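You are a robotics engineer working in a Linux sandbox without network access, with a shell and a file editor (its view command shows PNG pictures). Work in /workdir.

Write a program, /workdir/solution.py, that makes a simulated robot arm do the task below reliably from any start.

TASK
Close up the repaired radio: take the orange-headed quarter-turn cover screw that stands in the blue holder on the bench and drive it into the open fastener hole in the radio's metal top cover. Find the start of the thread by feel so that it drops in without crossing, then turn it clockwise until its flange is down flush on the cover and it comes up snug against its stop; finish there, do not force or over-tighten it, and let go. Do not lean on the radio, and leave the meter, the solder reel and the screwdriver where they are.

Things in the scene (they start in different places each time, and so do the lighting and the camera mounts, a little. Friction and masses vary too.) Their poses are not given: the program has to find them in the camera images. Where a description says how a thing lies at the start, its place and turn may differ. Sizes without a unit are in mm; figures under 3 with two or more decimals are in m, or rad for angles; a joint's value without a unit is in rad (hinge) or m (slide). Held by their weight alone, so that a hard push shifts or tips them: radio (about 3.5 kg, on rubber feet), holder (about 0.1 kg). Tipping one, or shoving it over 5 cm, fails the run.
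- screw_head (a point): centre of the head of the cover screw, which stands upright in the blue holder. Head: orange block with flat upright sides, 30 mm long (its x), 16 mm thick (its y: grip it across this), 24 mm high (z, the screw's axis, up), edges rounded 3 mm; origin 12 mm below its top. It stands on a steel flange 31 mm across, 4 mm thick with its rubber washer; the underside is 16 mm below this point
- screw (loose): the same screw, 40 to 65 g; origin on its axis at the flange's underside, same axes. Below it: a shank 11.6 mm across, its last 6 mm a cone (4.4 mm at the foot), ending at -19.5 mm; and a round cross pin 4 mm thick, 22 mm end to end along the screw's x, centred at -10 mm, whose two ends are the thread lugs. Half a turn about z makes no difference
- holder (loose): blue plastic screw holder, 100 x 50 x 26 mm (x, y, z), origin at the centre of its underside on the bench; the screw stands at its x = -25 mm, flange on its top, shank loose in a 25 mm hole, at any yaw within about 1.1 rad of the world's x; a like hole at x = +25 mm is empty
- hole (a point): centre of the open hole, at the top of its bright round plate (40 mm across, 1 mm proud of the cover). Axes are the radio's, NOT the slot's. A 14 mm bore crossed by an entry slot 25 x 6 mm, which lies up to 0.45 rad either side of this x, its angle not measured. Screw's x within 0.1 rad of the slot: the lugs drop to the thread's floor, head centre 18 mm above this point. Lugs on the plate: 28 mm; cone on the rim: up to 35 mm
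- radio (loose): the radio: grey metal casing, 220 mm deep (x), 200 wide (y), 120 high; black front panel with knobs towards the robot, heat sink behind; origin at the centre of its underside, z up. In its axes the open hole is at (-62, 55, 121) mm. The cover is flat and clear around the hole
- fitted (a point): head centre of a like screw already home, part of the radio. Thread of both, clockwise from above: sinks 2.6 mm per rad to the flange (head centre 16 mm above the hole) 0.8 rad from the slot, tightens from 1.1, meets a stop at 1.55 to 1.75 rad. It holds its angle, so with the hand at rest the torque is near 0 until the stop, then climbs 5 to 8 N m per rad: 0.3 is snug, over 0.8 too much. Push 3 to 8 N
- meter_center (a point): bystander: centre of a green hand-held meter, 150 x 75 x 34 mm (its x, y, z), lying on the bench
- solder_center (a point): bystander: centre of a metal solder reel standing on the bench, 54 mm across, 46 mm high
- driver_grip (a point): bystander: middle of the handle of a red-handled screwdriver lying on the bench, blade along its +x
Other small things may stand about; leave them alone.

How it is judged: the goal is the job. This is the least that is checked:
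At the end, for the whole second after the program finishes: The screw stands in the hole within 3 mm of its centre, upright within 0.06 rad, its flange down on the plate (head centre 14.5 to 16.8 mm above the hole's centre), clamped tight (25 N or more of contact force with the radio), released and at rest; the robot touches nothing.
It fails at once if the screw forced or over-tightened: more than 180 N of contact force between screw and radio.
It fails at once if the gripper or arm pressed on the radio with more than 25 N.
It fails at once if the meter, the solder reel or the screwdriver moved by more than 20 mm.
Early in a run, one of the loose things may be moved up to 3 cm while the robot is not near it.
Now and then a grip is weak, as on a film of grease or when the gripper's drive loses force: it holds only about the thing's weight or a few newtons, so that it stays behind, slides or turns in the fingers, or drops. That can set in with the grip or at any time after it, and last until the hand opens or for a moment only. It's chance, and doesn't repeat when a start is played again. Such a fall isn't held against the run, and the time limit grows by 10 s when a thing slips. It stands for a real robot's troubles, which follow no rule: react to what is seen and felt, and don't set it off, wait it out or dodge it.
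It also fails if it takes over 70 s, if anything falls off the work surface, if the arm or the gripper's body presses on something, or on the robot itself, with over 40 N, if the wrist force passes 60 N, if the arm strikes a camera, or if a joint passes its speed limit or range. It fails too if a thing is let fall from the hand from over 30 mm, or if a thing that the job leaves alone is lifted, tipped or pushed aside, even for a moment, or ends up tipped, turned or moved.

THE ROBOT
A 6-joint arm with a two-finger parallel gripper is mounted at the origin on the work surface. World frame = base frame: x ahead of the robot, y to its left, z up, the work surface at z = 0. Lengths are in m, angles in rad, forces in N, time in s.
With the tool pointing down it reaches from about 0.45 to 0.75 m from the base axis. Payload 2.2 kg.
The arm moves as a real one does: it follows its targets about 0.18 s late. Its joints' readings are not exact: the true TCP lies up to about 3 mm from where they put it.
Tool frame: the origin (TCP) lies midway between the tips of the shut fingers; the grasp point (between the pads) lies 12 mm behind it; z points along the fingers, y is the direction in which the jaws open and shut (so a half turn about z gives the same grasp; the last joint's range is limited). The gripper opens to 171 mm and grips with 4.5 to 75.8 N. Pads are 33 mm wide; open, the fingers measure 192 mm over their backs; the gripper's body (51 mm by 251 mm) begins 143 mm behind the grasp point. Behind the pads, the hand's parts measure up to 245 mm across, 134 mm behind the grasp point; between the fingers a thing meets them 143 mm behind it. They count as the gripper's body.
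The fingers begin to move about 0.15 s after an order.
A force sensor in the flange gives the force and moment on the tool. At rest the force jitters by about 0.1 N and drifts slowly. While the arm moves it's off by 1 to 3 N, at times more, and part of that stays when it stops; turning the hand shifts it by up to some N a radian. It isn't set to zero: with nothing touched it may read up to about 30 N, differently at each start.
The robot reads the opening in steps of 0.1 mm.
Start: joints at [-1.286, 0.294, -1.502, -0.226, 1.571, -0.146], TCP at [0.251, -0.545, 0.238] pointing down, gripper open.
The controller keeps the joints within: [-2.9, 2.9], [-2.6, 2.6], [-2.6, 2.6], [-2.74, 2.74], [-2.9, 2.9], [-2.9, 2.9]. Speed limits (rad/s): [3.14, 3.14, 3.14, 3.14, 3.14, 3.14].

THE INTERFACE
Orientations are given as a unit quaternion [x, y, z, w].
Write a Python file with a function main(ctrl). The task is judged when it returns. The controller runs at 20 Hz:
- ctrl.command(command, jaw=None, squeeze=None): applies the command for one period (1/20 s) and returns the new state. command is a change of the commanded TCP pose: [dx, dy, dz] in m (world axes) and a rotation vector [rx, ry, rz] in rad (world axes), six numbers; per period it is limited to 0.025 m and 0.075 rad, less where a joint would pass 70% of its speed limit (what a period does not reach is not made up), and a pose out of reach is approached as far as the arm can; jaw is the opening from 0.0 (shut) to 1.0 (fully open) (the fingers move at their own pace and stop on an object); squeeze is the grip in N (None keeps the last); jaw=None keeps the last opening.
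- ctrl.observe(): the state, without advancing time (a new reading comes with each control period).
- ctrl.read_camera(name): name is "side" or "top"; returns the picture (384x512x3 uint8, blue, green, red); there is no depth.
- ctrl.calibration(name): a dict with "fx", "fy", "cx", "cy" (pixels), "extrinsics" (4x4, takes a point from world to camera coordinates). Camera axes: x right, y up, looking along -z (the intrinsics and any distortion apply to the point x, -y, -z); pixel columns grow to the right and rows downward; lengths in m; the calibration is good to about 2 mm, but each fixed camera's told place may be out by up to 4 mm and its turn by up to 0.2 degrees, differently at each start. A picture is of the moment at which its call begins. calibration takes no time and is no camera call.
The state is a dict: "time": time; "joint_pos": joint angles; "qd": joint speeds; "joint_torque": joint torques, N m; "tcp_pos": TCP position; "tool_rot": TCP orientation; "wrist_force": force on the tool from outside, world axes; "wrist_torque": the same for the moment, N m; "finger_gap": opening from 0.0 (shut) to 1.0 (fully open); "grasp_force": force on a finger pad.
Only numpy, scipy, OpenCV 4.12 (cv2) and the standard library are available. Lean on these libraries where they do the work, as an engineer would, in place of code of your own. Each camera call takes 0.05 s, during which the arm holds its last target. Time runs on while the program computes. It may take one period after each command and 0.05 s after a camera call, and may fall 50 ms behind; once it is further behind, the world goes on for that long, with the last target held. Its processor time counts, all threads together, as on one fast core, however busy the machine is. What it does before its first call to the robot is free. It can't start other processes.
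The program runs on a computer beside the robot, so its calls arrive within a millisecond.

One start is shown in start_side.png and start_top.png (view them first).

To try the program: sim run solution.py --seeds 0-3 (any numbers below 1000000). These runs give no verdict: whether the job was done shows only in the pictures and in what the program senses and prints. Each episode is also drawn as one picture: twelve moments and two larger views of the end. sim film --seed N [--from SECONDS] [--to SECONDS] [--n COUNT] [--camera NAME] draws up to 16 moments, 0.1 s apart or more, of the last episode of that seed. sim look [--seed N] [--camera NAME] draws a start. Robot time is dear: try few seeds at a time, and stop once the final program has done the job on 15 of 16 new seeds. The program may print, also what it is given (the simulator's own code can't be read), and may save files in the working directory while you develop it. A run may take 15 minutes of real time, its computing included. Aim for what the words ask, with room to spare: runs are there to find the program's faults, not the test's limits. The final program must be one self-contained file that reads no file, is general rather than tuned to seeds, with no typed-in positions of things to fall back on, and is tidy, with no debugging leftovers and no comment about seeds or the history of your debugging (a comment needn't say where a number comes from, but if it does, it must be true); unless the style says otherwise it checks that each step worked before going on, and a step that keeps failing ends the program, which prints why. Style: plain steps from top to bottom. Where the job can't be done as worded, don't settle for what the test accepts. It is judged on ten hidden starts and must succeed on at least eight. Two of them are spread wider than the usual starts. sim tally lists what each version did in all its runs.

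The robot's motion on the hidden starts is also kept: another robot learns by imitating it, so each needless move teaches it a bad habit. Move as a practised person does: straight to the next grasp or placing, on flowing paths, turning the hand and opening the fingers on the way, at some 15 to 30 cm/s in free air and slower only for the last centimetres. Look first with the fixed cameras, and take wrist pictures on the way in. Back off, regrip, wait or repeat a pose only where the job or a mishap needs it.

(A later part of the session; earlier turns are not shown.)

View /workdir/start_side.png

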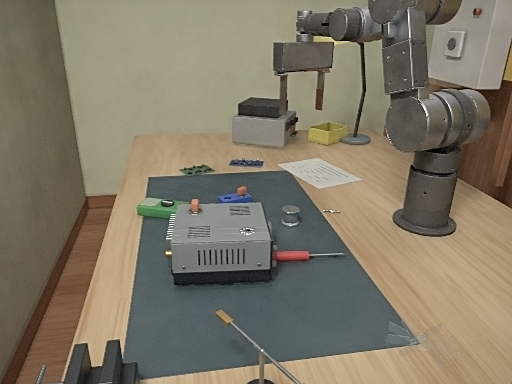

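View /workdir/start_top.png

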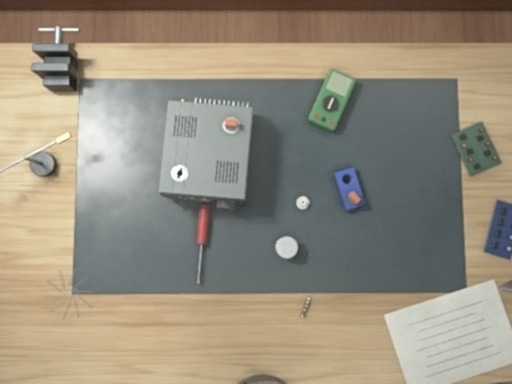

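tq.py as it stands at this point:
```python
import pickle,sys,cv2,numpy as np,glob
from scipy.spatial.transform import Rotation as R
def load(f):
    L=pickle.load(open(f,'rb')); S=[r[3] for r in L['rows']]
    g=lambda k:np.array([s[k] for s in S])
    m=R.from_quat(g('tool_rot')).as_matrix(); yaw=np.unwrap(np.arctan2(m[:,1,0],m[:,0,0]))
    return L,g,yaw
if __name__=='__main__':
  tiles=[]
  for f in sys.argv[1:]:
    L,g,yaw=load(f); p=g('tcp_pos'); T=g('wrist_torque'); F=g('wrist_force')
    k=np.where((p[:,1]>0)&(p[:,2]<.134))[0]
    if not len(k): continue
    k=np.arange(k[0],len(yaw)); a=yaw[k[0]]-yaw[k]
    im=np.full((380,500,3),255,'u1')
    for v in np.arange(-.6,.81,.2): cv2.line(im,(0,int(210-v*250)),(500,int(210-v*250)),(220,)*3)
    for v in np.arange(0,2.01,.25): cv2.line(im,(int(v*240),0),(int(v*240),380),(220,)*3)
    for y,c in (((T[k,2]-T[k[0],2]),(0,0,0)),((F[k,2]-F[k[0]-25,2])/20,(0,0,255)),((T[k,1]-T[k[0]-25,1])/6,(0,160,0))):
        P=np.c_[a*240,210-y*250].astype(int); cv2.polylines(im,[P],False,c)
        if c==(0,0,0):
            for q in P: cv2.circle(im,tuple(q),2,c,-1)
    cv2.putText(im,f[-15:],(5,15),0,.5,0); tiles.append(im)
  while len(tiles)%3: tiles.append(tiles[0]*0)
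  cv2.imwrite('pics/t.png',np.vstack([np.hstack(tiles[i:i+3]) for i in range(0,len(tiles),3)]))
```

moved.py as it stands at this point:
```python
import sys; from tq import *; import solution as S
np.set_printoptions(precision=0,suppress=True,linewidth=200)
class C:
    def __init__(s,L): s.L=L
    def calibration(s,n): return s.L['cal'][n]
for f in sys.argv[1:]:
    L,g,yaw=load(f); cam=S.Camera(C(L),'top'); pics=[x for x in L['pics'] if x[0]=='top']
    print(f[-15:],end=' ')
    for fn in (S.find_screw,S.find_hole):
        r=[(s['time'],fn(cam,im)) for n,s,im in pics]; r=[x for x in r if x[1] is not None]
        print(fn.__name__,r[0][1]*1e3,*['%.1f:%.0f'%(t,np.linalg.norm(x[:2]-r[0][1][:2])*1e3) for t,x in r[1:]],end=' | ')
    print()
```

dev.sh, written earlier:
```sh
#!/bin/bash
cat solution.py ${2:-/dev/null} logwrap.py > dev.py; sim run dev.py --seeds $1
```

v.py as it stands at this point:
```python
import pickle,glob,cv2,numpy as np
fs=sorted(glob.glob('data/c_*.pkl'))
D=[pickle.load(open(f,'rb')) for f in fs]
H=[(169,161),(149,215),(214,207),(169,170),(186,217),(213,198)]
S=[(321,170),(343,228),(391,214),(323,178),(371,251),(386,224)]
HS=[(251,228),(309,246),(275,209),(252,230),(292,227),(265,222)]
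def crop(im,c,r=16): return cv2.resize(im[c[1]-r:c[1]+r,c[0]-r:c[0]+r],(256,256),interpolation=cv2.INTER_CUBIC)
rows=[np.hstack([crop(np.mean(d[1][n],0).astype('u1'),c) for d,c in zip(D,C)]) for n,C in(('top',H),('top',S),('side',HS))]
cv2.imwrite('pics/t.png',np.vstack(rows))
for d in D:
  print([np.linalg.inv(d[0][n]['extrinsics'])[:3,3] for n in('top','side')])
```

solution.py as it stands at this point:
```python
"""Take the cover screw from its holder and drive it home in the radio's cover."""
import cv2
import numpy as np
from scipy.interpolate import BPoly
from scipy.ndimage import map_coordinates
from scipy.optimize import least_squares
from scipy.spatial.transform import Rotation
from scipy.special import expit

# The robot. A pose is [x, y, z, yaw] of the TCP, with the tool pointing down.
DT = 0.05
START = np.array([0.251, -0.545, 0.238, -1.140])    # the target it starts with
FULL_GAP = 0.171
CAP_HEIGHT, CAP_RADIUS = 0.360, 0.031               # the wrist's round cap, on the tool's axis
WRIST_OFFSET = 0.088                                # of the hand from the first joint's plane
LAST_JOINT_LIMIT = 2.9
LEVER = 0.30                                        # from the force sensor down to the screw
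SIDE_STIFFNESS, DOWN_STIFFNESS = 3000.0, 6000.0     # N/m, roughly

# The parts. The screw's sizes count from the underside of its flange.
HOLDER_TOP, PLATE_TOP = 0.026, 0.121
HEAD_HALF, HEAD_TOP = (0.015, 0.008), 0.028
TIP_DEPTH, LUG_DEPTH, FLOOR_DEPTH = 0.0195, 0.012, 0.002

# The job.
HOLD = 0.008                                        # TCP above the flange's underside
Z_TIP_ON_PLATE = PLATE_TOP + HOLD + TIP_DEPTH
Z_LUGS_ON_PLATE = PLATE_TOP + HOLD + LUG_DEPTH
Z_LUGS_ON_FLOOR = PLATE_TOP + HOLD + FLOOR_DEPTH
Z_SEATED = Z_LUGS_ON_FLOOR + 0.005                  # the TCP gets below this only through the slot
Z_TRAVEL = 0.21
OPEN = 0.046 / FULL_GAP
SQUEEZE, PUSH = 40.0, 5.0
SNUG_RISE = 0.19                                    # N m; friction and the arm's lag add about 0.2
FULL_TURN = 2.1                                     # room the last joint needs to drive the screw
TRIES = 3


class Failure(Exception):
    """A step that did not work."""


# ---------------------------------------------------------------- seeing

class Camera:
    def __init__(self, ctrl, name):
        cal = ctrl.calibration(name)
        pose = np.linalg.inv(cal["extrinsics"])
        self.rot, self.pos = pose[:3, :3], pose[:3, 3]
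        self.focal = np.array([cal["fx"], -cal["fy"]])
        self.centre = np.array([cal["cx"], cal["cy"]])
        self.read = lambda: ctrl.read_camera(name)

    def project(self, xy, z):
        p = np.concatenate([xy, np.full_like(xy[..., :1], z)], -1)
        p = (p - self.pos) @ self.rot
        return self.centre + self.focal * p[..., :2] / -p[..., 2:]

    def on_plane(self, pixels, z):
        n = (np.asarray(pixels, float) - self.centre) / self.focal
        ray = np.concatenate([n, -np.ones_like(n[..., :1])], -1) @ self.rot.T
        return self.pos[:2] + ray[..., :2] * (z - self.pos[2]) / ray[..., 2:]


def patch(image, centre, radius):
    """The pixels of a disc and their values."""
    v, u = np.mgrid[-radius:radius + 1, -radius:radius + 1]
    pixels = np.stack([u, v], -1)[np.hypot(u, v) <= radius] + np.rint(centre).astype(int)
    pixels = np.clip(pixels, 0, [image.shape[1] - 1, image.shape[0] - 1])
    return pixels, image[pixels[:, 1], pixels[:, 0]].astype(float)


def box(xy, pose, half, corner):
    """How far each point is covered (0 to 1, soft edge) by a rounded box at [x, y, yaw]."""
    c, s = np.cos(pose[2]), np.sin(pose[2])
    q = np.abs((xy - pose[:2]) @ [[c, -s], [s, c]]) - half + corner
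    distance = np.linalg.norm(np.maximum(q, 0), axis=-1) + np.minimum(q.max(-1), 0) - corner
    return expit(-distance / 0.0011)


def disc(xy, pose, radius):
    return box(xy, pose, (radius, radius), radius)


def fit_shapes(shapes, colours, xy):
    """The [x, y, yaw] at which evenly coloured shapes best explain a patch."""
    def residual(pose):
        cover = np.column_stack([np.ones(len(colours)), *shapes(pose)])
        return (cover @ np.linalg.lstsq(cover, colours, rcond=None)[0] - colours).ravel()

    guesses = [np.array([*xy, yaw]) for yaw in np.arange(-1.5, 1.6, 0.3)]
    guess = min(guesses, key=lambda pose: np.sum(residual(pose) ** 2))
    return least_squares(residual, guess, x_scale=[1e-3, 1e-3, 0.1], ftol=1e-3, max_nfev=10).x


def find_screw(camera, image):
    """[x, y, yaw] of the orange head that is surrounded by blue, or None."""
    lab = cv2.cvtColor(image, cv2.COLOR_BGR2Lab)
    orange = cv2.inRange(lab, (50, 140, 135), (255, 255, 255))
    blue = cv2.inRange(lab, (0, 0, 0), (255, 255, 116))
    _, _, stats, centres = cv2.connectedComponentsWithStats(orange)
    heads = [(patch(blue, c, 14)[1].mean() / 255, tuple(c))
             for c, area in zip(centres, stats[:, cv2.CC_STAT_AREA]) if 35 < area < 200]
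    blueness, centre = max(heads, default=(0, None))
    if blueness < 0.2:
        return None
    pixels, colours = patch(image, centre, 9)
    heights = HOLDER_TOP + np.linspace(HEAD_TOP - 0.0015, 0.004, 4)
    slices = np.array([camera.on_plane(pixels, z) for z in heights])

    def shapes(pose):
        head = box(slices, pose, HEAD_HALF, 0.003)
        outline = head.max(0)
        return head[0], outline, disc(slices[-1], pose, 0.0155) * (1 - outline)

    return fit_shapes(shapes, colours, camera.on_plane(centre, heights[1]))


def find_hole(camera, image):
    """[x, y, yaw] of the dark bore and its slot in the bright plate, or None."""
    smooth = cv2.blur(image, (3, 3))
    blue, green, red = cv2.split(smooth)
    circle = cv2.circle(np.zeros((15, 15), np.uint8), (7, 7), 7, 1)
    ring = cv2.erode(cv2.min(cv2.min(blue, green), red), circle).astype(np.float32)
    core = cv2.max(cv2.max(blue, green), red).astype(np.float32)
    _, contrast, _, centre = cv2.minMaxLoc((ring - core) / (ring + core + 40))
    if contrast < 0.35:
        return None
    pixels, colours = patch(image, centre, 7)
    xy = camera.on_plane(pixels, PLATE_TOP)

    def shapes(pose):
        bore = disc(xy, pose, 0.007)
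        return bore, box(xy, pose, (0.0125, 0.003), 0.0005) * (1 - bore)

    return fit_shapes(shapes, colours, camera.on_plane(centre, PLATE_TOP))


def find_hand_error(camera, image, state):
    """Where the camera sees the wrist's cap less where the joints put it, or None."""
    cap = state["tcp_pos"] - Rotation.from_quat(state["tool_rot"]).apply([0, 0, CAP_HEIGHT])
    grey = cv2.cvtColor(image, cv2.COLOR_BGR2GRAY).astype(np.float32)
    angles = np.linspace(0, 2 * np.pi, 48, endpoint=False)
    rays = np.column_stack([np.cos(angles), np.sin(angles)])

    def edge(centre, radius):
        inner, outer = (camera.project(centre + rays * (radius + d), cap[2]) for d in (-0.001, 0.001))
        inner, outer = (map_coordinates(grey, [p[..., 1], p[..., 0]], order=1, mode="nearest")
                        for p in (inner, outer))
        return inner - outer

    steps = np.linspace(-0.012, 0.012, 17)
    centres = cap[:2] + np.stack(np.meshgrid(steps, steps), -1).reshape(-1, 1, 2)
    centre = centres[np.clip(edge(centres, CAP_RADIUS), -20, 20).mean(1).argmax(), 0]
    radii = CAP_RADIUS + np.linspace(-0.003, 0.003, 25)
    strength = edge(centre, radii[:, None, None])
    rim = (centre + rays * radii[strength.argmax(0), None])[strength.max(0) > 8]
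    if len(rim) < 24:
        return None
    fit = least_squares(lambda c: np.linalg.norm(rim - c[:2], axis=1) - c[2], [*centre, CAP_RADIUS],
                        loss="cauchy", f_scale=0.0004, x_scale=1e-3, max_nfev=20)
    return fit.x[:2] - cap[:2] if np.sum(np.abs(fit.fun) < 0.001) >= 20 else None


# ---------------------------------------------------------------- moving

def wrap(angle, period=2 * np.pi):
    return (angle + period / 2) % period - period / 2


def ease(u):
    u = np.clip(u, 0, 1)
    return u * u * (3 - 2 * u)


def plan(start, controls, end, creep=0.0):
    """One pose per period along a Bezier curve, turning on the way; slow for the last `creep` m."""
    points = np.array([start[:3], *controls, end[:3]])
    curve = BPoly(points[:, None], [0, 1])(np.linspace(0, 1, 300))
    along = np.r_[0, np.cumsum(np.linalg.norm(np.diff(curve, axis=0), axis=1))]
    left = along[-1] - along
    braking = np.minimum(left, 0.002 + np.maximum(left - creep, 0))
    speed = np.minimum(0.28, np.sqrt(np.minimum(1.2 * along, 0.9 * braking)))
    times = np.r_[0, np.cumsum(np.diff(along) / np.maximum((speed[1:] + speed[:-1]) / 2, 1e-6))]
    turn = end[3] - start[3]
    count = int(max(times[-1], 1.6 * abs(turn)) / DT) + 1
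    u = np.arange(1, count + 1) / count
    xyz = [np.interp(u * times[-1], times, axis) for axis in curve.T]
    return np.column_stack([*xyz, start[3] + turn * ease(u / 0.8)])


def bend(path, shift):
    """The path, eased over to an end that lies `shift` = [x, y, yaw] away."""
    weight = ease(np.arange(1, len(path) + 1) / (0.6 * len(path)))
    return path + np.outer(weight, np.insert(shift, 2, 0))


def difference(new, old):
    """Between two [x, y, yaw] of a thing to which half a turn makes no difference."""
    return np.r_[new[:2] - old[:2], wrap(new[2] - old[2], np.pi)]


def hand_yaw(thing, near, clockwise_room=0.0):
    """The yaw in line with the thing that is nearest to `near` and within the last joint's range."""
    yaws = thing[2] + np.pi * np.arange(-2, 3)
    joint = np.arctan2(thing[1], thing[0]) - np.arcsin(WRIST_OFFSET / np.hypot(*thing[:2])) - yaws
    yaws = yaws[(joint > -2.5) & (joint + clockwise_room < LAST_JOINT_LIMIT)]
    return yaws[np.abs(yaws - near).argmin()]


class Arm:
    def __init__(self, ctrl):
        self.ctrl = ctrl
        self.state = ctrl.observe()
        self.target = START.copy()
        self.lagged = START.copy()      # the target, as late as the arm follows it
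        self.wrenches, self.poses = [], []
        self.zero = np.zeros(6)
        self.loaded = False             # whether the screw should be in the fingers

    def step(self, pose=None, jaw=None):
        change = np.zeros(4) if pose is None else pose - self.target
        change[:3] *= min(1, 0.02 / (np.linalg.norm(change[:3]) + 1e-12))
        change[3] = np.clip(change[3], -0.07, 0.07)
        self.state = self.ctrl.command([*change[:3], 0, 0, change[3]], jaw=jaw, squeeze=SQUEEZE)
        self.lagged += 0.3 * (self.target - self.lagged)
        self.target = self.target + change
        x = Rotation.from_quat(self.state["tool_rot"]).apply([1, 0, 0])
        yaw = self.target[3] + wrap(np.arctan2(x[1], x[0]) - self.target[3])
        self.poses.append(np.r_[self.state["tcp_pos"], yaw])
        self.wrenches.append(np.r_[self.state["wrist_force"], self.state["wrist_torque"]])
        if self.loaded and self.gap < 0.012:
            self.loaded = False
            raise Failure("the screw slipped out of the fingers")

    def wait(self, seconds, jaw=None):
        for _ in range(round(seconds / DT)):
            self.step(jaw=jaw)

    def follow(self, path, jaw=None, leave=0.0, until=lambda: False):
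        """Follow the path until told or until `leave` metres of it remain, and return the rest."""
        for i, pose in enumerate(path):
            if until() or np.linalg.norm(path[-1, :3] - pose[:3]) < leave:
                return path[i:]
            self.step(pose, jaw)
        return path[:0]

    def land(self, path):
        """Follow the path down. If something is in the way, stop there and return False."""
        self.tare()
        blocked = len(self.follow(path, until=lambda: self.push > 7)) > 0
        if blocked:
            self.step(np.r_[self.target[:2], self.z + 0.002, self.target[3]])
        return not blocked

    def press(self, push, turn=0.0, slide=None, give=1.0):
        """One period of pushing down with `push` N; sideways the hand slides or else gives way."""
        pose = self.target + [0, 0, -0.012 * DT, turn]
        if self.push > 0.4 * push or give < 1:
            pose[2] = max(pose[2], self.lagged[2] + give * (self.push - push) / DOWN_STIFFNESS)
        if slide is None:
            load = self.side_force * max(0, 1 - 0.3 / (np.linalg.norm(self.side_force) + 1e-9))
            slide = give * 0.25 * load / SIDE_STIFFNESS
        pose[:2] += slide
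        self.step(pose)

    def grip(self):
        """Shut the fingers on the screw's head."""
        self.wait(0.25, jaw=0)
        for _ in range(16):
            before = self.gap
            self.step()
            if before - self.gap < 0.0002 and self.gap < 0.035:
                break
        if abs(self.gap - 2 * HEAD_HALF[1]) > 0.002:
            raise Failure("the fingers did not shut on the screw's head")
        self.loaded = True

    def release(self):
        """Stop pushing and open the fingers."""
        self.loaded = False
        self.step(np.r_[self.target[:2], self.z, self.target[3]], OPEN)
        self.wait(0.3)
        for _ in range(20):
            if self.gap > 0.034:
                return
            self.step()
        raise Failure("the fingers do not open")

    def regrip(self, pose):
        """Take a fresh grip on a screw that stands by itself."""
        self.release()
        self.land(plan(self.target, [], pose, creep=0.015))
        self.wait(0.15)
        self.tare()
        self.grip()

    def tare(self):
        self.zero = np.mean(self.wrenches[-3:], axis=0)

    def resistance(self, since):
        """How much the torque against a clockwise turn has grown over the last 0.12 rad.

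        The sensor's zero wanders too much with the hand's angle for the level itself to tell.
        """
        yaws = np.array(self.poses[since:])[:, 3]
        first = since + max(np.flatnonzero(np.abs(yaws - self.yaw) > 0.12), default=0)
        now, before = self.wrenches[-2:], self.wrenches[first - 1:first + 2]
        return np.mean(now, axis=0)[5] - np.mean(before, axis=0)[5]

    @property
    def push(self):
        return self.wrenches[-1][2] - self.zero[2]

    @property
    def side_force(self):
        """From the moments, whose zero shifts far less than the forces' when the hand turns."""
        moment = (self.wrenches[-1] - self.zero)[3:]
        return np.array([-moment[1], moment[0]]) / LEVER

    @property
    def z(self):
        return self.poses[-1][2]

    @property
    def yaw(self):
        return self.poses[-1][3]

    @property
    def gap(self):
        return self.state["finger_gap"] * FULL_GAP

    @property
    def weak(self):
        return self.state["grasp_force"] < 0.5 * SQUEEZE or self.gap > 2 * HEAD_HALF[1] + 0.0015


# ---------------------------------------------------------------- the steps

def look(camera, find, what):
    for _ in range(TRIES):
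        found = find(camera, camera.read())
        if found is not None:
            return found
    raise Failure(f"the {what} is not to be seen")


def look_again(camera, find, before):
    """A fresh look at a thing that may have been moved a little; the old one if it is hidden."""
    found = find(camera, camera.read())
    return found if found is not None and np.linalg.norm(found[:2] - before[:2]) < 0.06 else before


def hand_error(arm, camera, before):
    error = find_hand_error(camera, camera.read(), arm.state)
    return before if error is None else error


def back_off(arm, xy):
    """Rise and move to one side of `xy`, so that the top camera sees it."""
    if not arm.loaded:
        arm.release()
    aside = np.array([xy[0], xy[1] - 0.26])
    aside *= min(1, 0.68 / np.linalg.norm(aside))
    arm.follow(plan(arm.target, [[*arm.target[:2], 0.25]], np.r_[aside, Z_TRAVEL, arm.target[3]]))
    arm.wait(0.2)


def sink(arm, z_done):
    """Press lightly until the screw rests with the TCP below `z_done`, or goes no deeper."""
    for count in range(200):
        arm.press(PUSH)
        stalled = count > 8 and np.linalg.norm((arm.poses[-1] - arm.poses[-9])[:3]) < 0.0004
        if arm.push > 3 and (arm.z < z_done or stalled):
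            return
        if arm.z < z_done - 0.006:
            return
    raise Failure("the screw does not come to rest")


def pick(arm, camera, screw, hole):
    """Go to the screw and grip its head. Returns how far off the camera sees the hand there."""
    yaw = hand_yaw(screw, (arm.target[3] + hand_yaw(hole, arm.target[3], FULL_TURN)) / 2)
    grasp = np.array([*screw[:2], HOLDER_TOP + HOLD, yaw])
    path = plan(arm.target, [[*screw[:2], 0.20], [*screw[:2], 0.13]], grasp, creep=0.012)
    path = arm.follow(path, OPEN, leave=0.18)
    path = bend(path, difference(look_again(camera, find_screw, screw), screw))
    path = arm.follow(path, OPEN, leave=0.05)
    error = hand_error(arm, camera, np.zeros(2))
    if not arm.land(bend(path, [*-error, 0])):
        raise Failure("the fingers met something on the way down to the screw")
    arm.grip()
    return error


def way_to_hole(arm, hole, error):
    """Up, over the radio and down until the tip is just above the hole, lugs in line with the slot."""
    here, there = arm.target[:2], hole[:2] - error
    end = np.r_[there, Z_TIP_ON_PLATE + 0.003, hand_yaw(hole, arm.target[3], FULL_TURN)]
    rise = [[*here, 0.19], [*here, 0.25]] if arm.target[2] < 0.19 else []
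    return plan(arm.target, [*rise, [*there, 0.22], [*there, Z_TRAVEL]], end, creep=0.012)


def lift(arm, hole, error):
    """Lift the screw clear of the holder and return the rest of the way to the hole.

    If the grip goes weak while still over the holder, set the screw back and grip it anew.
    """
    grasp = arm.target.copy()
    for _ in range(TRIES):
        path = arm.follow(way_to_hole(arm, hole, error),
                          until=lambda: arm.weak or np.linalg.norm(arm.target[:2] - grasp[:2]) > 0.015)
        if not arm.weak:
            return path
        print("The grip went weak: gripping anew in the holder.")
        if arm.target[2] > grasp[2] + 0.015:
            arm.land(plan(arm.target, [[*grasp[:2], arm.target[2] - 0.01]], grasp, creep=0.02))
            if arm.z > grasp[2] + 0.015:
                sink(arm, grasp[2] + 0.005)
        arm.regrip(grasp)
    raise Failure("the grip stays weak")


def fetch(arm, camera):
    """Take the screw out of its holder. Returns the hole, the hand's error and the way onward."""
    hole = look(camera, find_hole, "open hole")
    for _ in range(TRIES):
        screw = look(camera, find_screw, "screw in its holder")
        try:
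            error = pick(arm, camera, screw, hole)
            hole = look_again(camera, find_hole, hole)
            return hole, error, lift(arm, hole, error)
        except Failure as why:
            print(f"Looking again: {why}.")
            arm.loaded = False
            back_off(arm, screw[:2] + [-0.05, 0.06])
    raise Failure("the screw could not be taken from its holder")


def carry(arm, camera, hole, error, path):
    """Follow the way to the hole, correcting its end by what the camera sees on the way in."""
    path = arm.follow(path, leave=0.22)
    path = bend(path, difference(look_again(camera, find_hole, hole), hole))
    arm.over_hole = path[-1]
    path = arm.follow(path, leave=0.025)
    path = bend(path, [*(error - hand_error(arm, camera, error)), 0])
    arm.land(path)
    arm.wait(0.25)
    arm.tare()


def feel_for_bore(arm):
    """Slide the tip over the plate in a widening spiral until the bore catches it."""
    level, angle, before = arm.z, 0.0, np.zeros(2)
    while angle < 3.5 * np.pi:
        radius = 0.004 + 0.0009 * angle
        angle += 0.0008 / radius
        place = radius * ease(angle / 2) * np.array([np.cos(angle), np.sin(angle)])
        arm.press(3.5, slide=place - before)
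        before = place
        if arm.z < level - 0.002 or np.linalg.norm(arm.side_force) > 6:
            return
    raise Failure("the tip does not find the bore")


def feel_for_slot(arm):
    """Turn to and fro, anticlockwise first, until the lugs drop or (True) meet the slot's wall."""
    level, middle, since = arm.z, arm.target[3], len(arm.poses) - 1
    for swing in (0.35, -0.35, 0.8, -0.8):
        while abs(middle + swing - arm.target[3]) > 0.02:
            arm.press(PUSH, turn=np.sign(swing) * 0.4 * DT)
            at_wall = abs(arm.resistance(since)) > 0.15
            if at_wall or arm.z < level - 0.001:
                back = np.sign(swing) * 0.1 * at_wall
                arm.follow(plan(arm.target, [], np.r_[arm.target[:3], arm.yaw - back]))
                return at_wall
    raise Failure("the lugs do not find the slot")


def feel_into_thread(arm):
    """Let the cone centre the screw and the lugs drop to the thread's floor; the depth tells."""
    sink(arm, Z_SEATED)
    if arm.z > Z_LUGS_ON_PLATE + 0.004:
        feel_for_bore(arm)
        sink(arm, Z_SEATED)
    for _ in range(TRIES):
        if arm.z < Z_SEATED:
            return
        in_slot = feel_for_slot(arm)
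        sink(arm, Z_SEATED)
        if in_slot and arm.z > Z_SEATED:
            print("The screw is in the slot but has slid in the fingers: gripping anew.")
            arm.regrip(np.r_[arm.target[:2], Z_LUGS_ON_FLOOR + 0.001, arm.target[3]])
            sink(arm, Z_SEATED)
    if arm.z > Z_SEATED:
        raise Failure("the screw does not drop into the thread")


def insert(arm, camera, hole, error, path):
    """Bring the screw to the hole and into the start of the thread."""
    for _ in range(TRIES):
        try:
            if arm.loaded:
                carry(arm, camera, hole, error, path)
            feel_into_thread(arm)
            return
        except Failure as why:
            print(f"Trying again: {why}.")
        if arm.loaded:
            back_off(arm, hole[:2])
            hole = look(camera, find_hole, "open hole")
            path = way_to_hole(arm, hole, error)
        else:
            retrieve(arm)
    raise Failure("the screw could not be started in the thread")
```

```bash
cd /workdir; python3 - <<'E'
s=open('solution.py').read()
a=s.index('def carry('); b=s.index('def feel_for_bore')
s=s[:a]+'''def carry(arm, camera, hole, path):
    """Carry the screw over the radio, with a last look at the hole before the hand hides it."""
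    path = arm.follow(path, leave=0.22)
    latest = look_again(camera, find_hole, hole)
    return latest, arm.follow(bend(path, difference(latest, hole)), leave=0.05)


def lower(arm, camera, error, path):
    """Come down to just above the hole, correcting for where the camera sees the hand."""
    path = arm.follow(path, leave=0.025)
    if arm.land(bend(path, [*(error - hand_error(arm, camera, error)), 0])):
        arm.wait(0.25)
    else:
        arm.wait(0.5)
    arm.tare()


'''.replace('''    if arm.land(bend(path, [*(error - hand_error(arm, camera, error)), 0])):
        arm.wait(0.25)
    else:
        arm.wait(0.5)
''','''    clear = arm.land(bend(path, [*(error - hand_error(arm, camera, error)), 0]))
    arm.wait(0.25 if clear else 0.5)
''')+s[b:]
a=s.index('def insert(')
s=s[:a]+'''def retrieve(arm, camera, hole, error):
    """Take hold again of a screw that left the fingers just over the hole."""
    arm.release()
    xy = hole[:2] - hand_error(arm, camera, error)
    try:
        arm.regrip(np.r_[xy, Z_LUGS_ON_PLATE - 0.001, arm.target[3]])
    except Failure:
        raise Failure("the screw fell and does not stand in the hole") from None


def insert(arm, camera, hole, error, path):
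    """Bring the screw down into the start of the thread."""
    for _ in range(TRIES):
        try:
            if path is not None:
                lower(arm, camera, error, path)
            feel_into_thread(arm)
            return
        except Failure as why:
            print(f"Trying again: {why}.")
        if arm.loaded:
            back_off(arm, hole[:2])
            hole = look(camera, find_hole, "open hole")
            path = way_to_hole(arm, hole, error)
        else:
            retrieve(arm, camera, hole, error)
            path = None
    raise Failure("the screw could not be started in the thread")


def turn(arm, slot):
    """Turn clockwise, slowly where the stop may come. Returns None when snug, else what hinders."""
    since, speed = len(arm.poses) - 1, 0.0
    while (turned := slot - arm.target[3]) < 2.3:
        speed = min(speed + 0.3, np.clip(6 * (1.5 - turned), 0.25, 1.2))
        arm.press(PUSH + 1.5 * (turned < 0.9), turn=-speed * DT, give=1.0 if turned < 1.2 else 0.4)
        if arm.weak:
            return "the grip went weak"
        if arm.state["joint_pos"][5] > LAST_JOINT_LIMIT - 0.06:
            return "the wrist is at its limit"
        if arm.resistance(since) > SNUG_RISE:
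            if slot - arm.yaw < 1.3:
                return "the screw binds"
            arm.wait(0.25)
            if arm.resistance(since) > SNUG_RISE or arm.weak:
                return None
    raise Failure("the screw meets no stop")


def drive(arm):
    """Turn the screw from the slot to its stop."""
    slot = arm.yaw
    for _ in range(TRIES + 2):
        trouble = turn(arm, slot)
        if trouble is None:
            if arm.z > Z_SEATED:
                raise Failure("the screw is tight but its flange is not down")
            return
        print(f"Gripping anew: {trouble}.")
        yaw = arm.yaw + max(arm.gap - 2 * HEAD_HALF[1], 0) / 0.024     # the head pries weak fingers apart
        if trouble == "the screw binds":
            yaw = min(slot, yaw + 0.5)
            arm.follow(plan(arm.target, [], np.r_[arm.target[:3], yaw]))
        if trouble == "the wrist is at its limit":
            slot, yaw = slot + np.pi, yaw + np.pi
        arm.regrip(np.r_[arm.target[:2], Z_LUGS_ON_FLOOR + 0.001, yaw])
    raise Failure("the screw could not be turned home")


def let_go(arm):
    arm.release()
    arm.follow(plan(arm.target, [], arm.target + [0, 0, 0.07, 0]))
    arm.wait(0.2)


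def main(ctrl):
    arm, camera = Arm(ctrl), Camera(ctrl, "top")
    try:
        hole, error, path = fetch(arm, camera)
        hole, path = carry(arm, camera, hole, path)
        insert(arm, camera, hole, error, path)
        drive(arm)
        let_go(arm)
        print("The screw is home and snug.")
    except Failure as why:
        print(f"Stopped: {why}.")
'''
open('solution.py','w').write(s)
E
cat > probe.py <<'E'

np.set_printoptions(precision=4,suppress=True)
def _trace(name):
    f=globals()[name]
    def g(arm,*a,**k):
        t0=np.mean(arm.wrenches[-2:],axis=0)[5] if arm.wrenches else 0
        r=f(arm,*a,**k)
        print('  >',name,'%.2f'%arm.state['time'],arm.poses[-1],'%.1f'%(arm.gap*1e3),r if name in('feel_for_slot','turn') else '', 'snug %.2f'%(t0-arm.wrenches[-1][5]) if name=='let_go' else '')
        return r
    globals()[name]=g
for _n in('pick','lower','sink','feel_for_bore','feel_for_slot','turn','let_go','back_off','retrieve'): _trace(_n)
E
inj(){ cat probe.py > inj.py; cat >> inj.py; ./dev.sh $1 inj.py | grep -v drawn; }
declare -f inj > inj.sh
inj 17 <<'E'
_fh=find_hole
def find_hole(c,i):
    r=_fh(c,i); return None if r is None else r+[.006,-.006,.3]
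E
inj 18 <<'E'
_fh=find_hole
def find_hole(c,i):
    r=_fh(c,i); return None if r is None else r+[.003,.003,-.25]
E
inj 19 <<'E'
_fh=find_hole; _k=[0]
def find_hole(c,i):
    _k[0]+=1
    r=_fh(c,i); return None if r is None else r+([-.012,.022,0] if _k[0]<4 else 0)
E
```

```text
seed 17: ran (18.81 s, 0.06 s of it while the program computed)
  peaks (forces smoothed over 0.04 s; joint_speed as a share of its limit): {'wrist_N': 9.09, 'joint_speed': 0.38}
  printed:
      > pick 3.41 [ 0.433  -0.1583  0.0352  0.2391] 15.8  
      > lower 6.46 [ 0.5137  0.2122  0.1528 -0.1599] 15.8  
      > sink 7.31 [ 0.5142  0.2125  0.1494 -0.1597] 15.8  
      > feel_for_bore 8.01 [ 0.5118  0.2164  0.147  -0.1598] 15.8  
      > sink 9.61 [ 0.5082  0.2172  0.1418 -0.1598] 15.8  
      > feel_for_slot 12.16 [ 0.5071  0.2175  0.1398 -0.3985] 15.8 False 
      > sink 13.01 [ 0.5085  0.2178  0.1327 -0.3702] 15.8  
      > turn 16.21 [ 0.5084  0.2177  0.1307 -2.2133] 15.8 None 
      > let_go 17.51 [ 0.5076  0.2172  0.1996 -2.2218] 46.0  snug 0.48
    The screw is home and snug.
    LOG /workdir/logs/22798015454.pkl
1 run
seed 18: ran (18.5 s, 0.05 s of it while the program computed)
  peaks (forces smoothed over 0.04 s; joint_speed as a share of its limit): {'wrist_N': 6.67, 'joint_speed': 0.38}
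  printed:
      > pick 3.50 [ 0.5674 -0.2171  0.0351  0.3424] 15.8  
      > lower 6.85 [0.5511 0.2572 0.1528 0.6014] 15.8  
      > sink 9.00 [0.5493 0.254  0.142  0.6019] 15.8  
      > feel_for_slot 11.70 [0.5477 0.2532 0.1407 0.2964] 15.8 False 
      > sink 12.30 [0.549  0.2534 0.1353 0.2993] 15.8  
      > turn 15.90 [ 0.5505  0.2545  0.1304 -1.6453] 15.8 None 
      > let_go 17.20 [ 0.5501  0.2547  0.1992 -1.6523] 46.0  snug 0.44
    The screw is home and snug.
    LOG /workdir/logs/22821812305.pkl
1 run
seed 19: ran (26.71 s, 0.06 s of it while the program computed)
  peaks (forces smoothed over 0.04 s; joint_speed as a share of its limit): {'wrist_N': 10.66, 'joint_speed': 0.38}
  printed:
      > pick 3.11 [ 0.489  -0.306   0.0351 -0.0089] 15.8  
    The grip went weak: gripping anew in the holder.
      > lower 7.66 [ 0.5394  0.177   0.1528 -0.322 ] 15.8  
      > sink 8.61 [ 0.5401  0.1773  0.1482 -0.3217] 15.8  
    Trying again: the tip does not find the bore.
      > back_off 16.56 [ 0.542  -0.083   0.2107 -0.3214] 15.8  
      > lower 18.66 [ 0.5518  0.1542  0.1528 -0.3435] 15.8  
      > sink 21.16 [ 0.5545  0.1515  0.132  -0.3432] 15.8  
      > turn 24.11 [ 0.5523  0.1519  0.13   -2.1263] 15.8 None 
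      > let_go 25.41 [ 0.5521  0.1518  0.1989 -2.1324] 46.0  snug 0.50
    The screw is home and snug.
    LOG /workdir/logs/22850100051.pkl
1 run
```

```bash
cd /workdir; cat > holes.py <<'E'
import sys; from tq import *; import solution as S
np.set_printoptions(precision=3,suppress=True,linewidth=200)
class C:
    def __init__(s,L): s.L=L
    def calibration(s,n): return s.L['cal'][n]
T=[]
for f in sys.argv[1:]:
    L,g,yaw=load(f); cam=S.Camera(C(L),'top')
    pics=[x for x in L['pics'] if x[0]=='top']; p=g('tcp_pos')
    k=np.where((p[:,1]>0)&(p[:,2]<.134)&(g('finger_gap')<.1))[0]
    if not len(k): continue
    use=[x for x in pics if x[1]['time']>2.5 and x[1]['tcp_pos'][2]>.17 and S.find_hole(cam,x[2]) is not None and np.linalg.norm(x[1]['tcp_pos'][:2]-p[k[0],:2])>.15] or pics[:1]
    im=use[-1][2]; h=S.find_hole(cam,im); c=cam.project(h[:2],.121); c0=np.rint(c).astype(int)
    t=cv2.resize(im[c0[1]-12:c0[1]+13,c0[0]-12:c0[0]+13],(200,200),interpolation=cv2.INTER_CUBIC)
    for sg in(1,-1):
        a,b=[(cam.project(h[:2]+sg*r*np.array([np.cos(h[2]),np.sin(h[2])]),.121)-c0+12.5)*8 for r in(.018,.028)]
        cv2.line(t,tuple(a.astype(int)),tuple(b.astype(int)),(0,0,255))
    cv2.putText(t,'%s %.2f'%(f[-9:-4],S.wrap(h[2]-yaw[k[-1]]-1.75,np.pi)),(2,12),0,.45,(0,0,0)); T.append(t)
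while len(T)%7: T.append(T[0]*0)
cv2.imwrite('pics/t.png',np.vstack([np.hstack(T[i:i+7]) for i in range(0,len(T),7)]))
E
python3 holes.py logs/22[2-9]*; python3 moved.py logs/22821812305.pkl
```

View /workdir/pics/t.png

```text
22821812305.pkl find_screw [ 568. -217.  388.] 0.1:0 1.6:1 | find_hole [547. 223. -16.] 0.1:0 1.6:2 2.2:29 3.5:30 5.1:29 |
```

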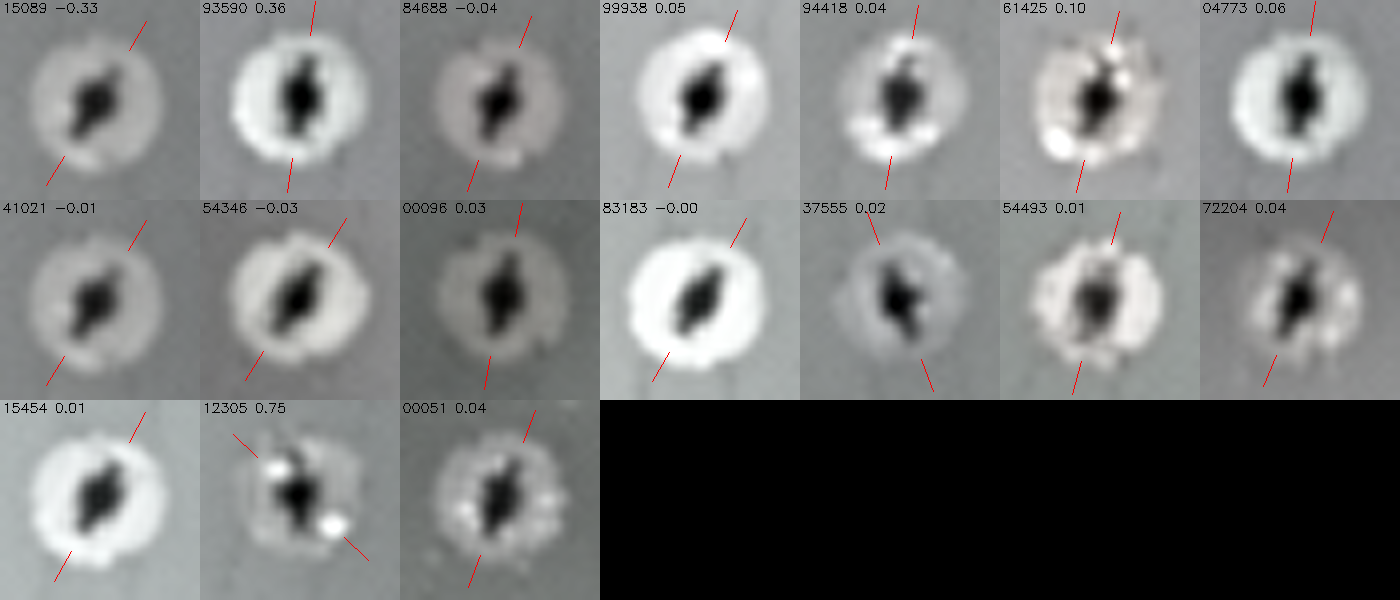

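```bash
cd /workdir; python3 - <<'E'
s=open('solution.py').read()
s=s.replace('''    pixels, colours = patch(image, centre, 7)
    xy = camera.on_plane(pixels, PLATE_TOP)

    def shapes(pose):
        bore = disc(xy, pose, 0.007)
        return bore, box(xy, pose, (0.0125, 0.003), 0.0005) * (1 - bore)
''','''    pixels, colours = patch(image, centre, 7)
    colours = np.minimum(colours, np.percentile(colours, 60, axis=0))      # cut off the glints
    xy = camera.on_plane(pixels, PLATE_TOP)

    def shapes(pose):
        return [np.maximum(disc(xy, pose, 0.007), 0.8 * box(xy, pose, (0.0125, 0.003), 0.0005))]
''')
s=s.replace('''    sink(arm, Z_SEATED)
''','''    sink(arm, Z_LUGS_ON_FLOOR)
''').replace('''def sink(arm, z_done):
    """Press lightly until the screw rests with the TCP below `z_done`, or goes no deeper."""''','''def sink(arm, z_rest):
    """Press lightly until the screw rests with the TCP near `z_rest`, or goes no deeper."""''').replace('arm.z < z_done or stalled','arm.z < z_rest + 0.003 or stalled').replace('''        if arm.z < z_done - 0.006:
            return
''','''        if arm.z < z_rest - 0.002:      # weak fingers slide down the head without pushing
            return
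''').replace('sink(arm, grasp[2] + 0.005)','sink(arm, grasp[2])')
open('solution.py','w').write(s)
E
python3 holes.py logs/22[2-9]*; sim look --seed 100 --camera top; sim look --seed 101; ls -la pics | tail -5
```

View /workdir/pics/t.png

```text
picture: /workdir/pics/look_1.png
picture: /workdir/pics/look_2.png
-rw-r--r-- 1 agent agent 1838690 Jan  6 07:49 film_7_1.png
-rw-r--r-- 1 agent agent  232333 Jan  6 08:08 look_1.png
-rw-r--r-- 1 agent agent  288580 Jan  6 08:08 look_2.png
-rw-r--r-- 1 agent agent 1937597 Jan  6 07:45 s.png
-rw-r--r-- 1 agent agent  541005 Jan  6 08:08 t.png
```

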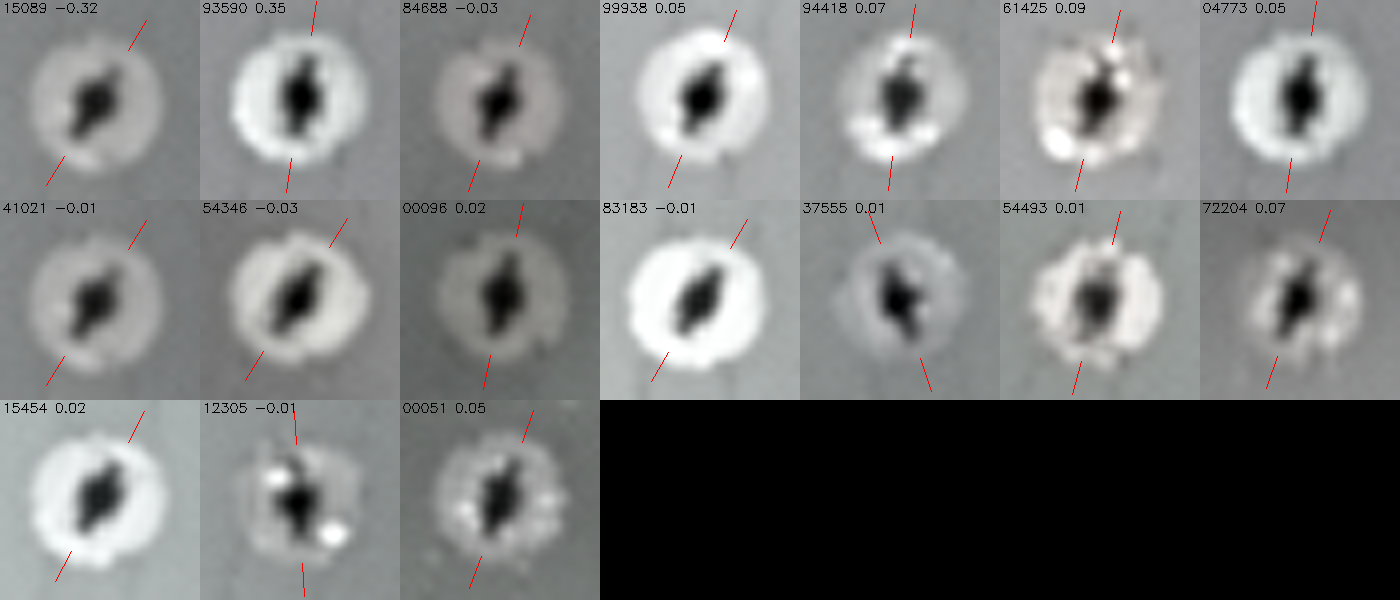

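```bash
cd /workdir; mkdir -p looks; for i in $(seq 100 159); do f=$(sim look --seed $i --camera top | awk '{print $2}'); mv $f looks/$i.png; done
cat > margins.py <<'E'
import cv2,glob,pickle,numpy as np, solution as S
class C:
    def calibration(s,n): return pickle.load(open('logs/22821812305.pkl','rb'))['cal'][n]
cam=S.Camera(C(),'top'); T=[]; rows=[]
for f in sorted(glob.glob('looks/*.png')):
    im=cv2.imread(f)
    lab=cv2.cvtColor(im,cv2.COLOR_BGR2Lab)
    orange = cv2.inRange(lab, (50, 140, 135), (255, 255, 255)); blue = cv2.inRange(lab, (0, 0, 0), (255, 255, 116))
    _,_,st,ce=cv2.connectedComponentsWithStats(orange)
    hs=sorted([(S.patch(blue,c,14)[1].mean()/255,a,tuple(c)) for c,a in zip(ce,st[:,4]) if 12<a<400])[::-1]+[(0,0,0)]
    b,g,r=cv2.split(cv2.blur(im,(3,3))); k=cv2.circle(np.zeros((15,15),'u1'),(7,7),7,1)
    ring=cv2.erode(cv2.min(cv2.min(b,g),r),k).astype('f4'); core=cv2.max(cv2.max(b,g),r).astype('f4'); sc=(ring-core)/(ring+core+40)
    _,best,_,loc=cv2.minMaxLoc(sc); cv2.circle(sc,loc,8,-1,-1)
    s,h=S.find_screw(cam,im),S.find_hole(cam,im)
    c=np.rint(hs[0][2]).astype(int)
    rows.append([hs[0][0],hs[0][1],hs[1][0],best,sc.max(),lab[c[1],c[0],1],lab[c[1],c[0],2],*s,*h,np.linalg.norm(s[:2]-h[:2])])
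    for p,z,rr in((s,.053,.018),(h,.121,.018)):
        c0=np.rint(cam.project(p[:2],z)).astype(int)
        t=cv2.resize(im[c0[1]-12:c0[1]+13,c0[0]-12:c0[0]+13],(125,125),interpolation=cv2.INTER_CUBIC)
        for sg in(1,-1):
            a,b=[(cam.project(p[:2]+sg*r*np.array([np.cos(p[2]),np.sin(p[2])]),z)-c0+12.5)*5 for r in(.015,.028)]
            cv2.line(t,tuple(a.astype(int)),tuple(b.astype(int)),(0,255,0))
        T.append(t)
    cv2.putText(t,f[6:9],(2,12),0,.45,(0,0,0))
np.set_printoptions(precision=2,suppress=True,linewidth=200)
print('blueness area 2nd | hole 2nd | a b | screw | hole | D');print(np.min(rows,0));print(np.median(rows,0));print(np.max(rows,0))
cv2.imwrite('pics/t.png',np.vstack([np.hstack(T[i:i+12]) for i in range(0,len(T),12)]))
E
python3 margins.py
```

View /workdir/pics/t.png

```text
blueness area 2nd | hole 2nd | a b | screw | hole | D
[  0.47  45.     0.     0.42   0.07 144.   146.     0.36  -0.35  -0.89   0.38   0.03  -0.58   0.32]
[  0.62  59.     0.     0.61   0.2  148.   151.5    0.48  -0.23   0.04   0.48   0.21  -0.03   0.41]
[  0.72  71.     0.     0.7    0.33 153.   156.     0.59  -0.08   1.07   0.6    0.32   0.76   0.52]
```

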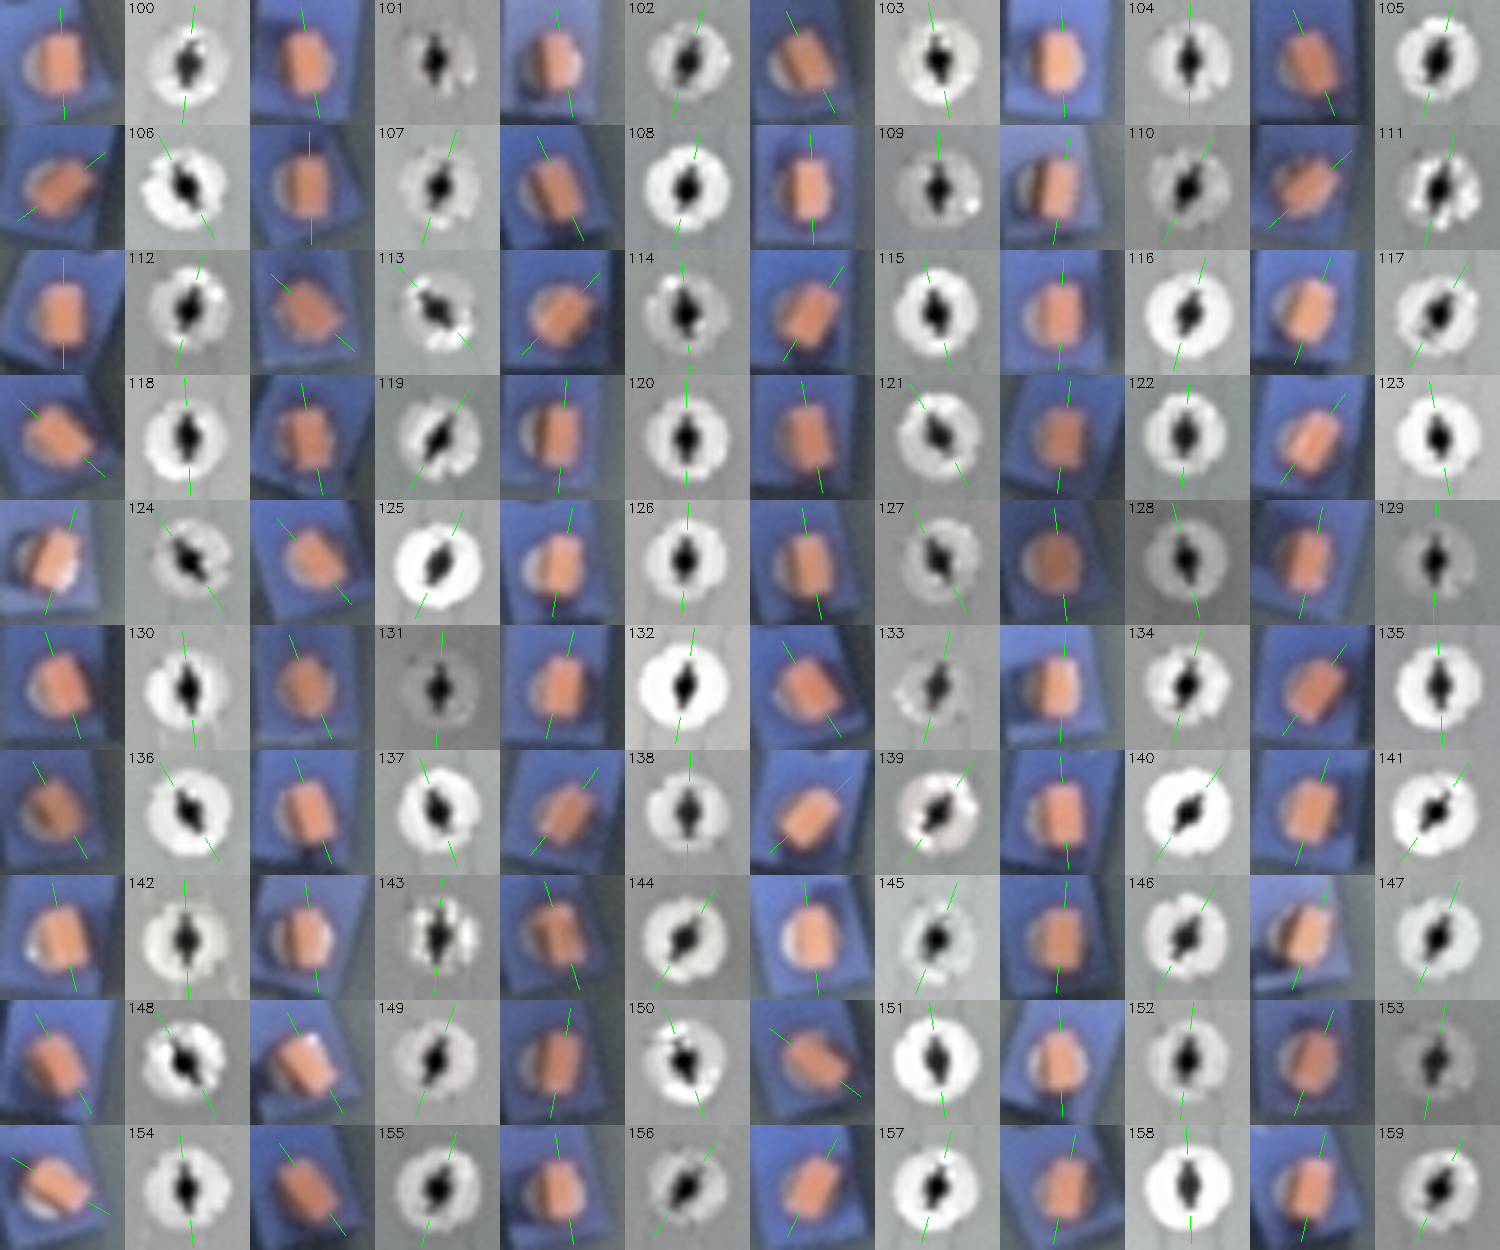

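```bash
cd /workdir; python3 - <<'E'
s=open('solution.py').read()
s=s.replace('(50, 140, 135)','(40, 138, 134)').replace('if 35 < area < 200','if 30 < area < 200')
s=s.replace('''    smooth = cv2.blur(image, (3, 3))
    blue, green, red = cv2.split(smooth)
    circle = cv2.circle(np.zeros((15, 15), np.uint8), (7, 7), 7, 1)
    ring = cv2.erode(cv2.min(cv2.min(blue, green), red), circle).astype(np.float32)
''','''    blue, green, red = cv2.split(cv2.blur(image, (3, 3)))
    circles = np.zeros((25, 25), np.uint8)
    for radius in (7, 12):      # pixels: one on the plate, one on the cover around it
        cv2.circle(circles, (12, 12), radius, 1)
    ring = cv2.erode(cv2.min(cv2.min(blue, green), red), circles).astype(np.float32)
''').replace('contrast < 0.35','contrast < 0.25')
open('solution.py','w').write(s)
m=open('margins.py').read().replace('(50, 140, 135)','(40, 138, 134)').replace("k=cv2.circle(np.zeros((15,15),'u1'),(7,7),7,1)","k=cv2.circle(cv2.circle(np.zeros((25,25),'u1'),(12,12),7,1),(12,12),12,1)").replace("np.linalg.norm(s[:2]-h[:2])]","np.linalg.norm(s[:2]-h[:2]),np.hypot(*s[:2]),np.hypot(*h[:2]),np.hypot(*(s[:2]+h[:2])/2)]")
open('margins.py','w').write(m)
E
python3 margins.py; python3 - <<'E'
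from tq import *
np.set_printoptions(precision=3,suppress=True,linewidth=200)
for f in sorted(glob.glob('logs/22[5-9]*')):
    L,g,yaw=load(f); p=g('tcp_pos'); q=g('joint_pos'); r=np.hypot(p[:,0],p[:,1]); i=r.argmin()
    print(r[i].round(3),p[i],q[i],q.min(0),q.max(0))
E
```

```text
blueness area 2nd | hole 2nd | a b | screw | hole | D
[  0.45  50.     0.     0.38   0.06 144.   146.     0.36  -0.35  -0.89   0.38   0.03  -0.58   0.32   0.4    0.4    0.38]
[  0.61  64.     0.     0.56   0.11 148.   151.     0.48  -0.23   0.04   0.48   0.21  -0.02   0.41   0.52   0.53   0.48]
[  0.72  76.     0.     0.63   0.27 153.   156.     0.59  -0.08   1.07   0.6    0.32   0.76   0.52   0.65   0.66   0.58]
0.428 [ 0.423 -0.068  0.214] [-0.366 -0.239 -2.142 -0.332  1.571  0.039] [-1.286 -0.239 -2.319 -1.127  1.57  -0.146] [ 0.212  0.379 -1.512 -0.22   1.572  2.169]
0.458 [0.458 0.009 0.216] [-0.172 -0.139 -2.056 -0.348  1.57   0.165] [-1.286 -0.139 -2.176 -1.047  1.569 -1.105] [ 0.132  0.463 -1.512 -0.22   1.573  2.396]
0.549 [ 0.404 -0.372  0.213] [-0.903  0.161 -1.763 -0.354  1.571 -0.467] [-1.286  0.16  -1.81  -0.875  1.57  -2.344] [ 0.295  0.635 -1.504 -0.22   1.572 -0.146]
0.44 [0.439 0.022 0.217] [-0.149 -0.203 -2.106 -0.335  1.57   0.118] [-1.286 -0.204 -2.212 -1.058  1.57  -0.161] [ 0.212  0.452 -1.512 -0.22   1.572  2.188]
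0.476 [ 0.413 -0.237  0.186] [-0.705 -0.034 -2.078 -0.475  1.571 -0.415] [-1.286 -0.04  -2.261 -1.099  1.57  -0.436] [ 0.276  0.445 -1.512 -0.22   1.572  2.551]
0.46 [ 0.457 -0.051  0.212] [-0.302 -0.128 -2.064 -0.368  1.57  -0.596] [-1.286 -0.129 -2.226 -0.975  1.57  -0.636] [-0.125  0.536 -1.512 -0.22   1.572  1.277]
0.456 [ 0.454 -0.035  0.205] [-0.27  -0.131 -2.088 -0.386  1.571 -0.339] [-1.286 -0.133 -2.282 -1.11   1.567 -0.916] [ 0.412  0.403 -1.512 -0.22   1.573  2.383]
0.494 [0.494 0.005 0.216] [-0.167 -0.019 -1.947 -0.357  1.57  -0.009] [-1.286 -0.02  -2.033 -0.986  1.569 -1.132] [ 0.222  0.524 -1.512 -0.22   1.573  2.397]
0.454 [ 0.424 -0.162  0.101] [-0.56   0.1   -2.309 -0.837  1.571 -0.757] [-1.286 -0.115 -2.355 -1.145  1.569 -0.78 ] [ 0.246  0.36  -1.512 -0.22   1.572  2.467]
0.559 [ 0.394 -0.397  0.215] [-0.947  0.189 -1.721 -0.34   1.571 -0.449] [-1.286  0.189 -1.779 -0.859  1.568 -0.852] [ 0.293  0.651 -1.512 -0.22   1.572  1.942]
0.511 [ 0.509 -0.041  0.218] [-0.252  0.032 -1.892 -0.356  1.571 -0.004] [-1.286  0.032 -1.908 -0.924  1.568 -0.702] [ 0.183  0.587 -1.512 -0.22   1.573  2.249]
```

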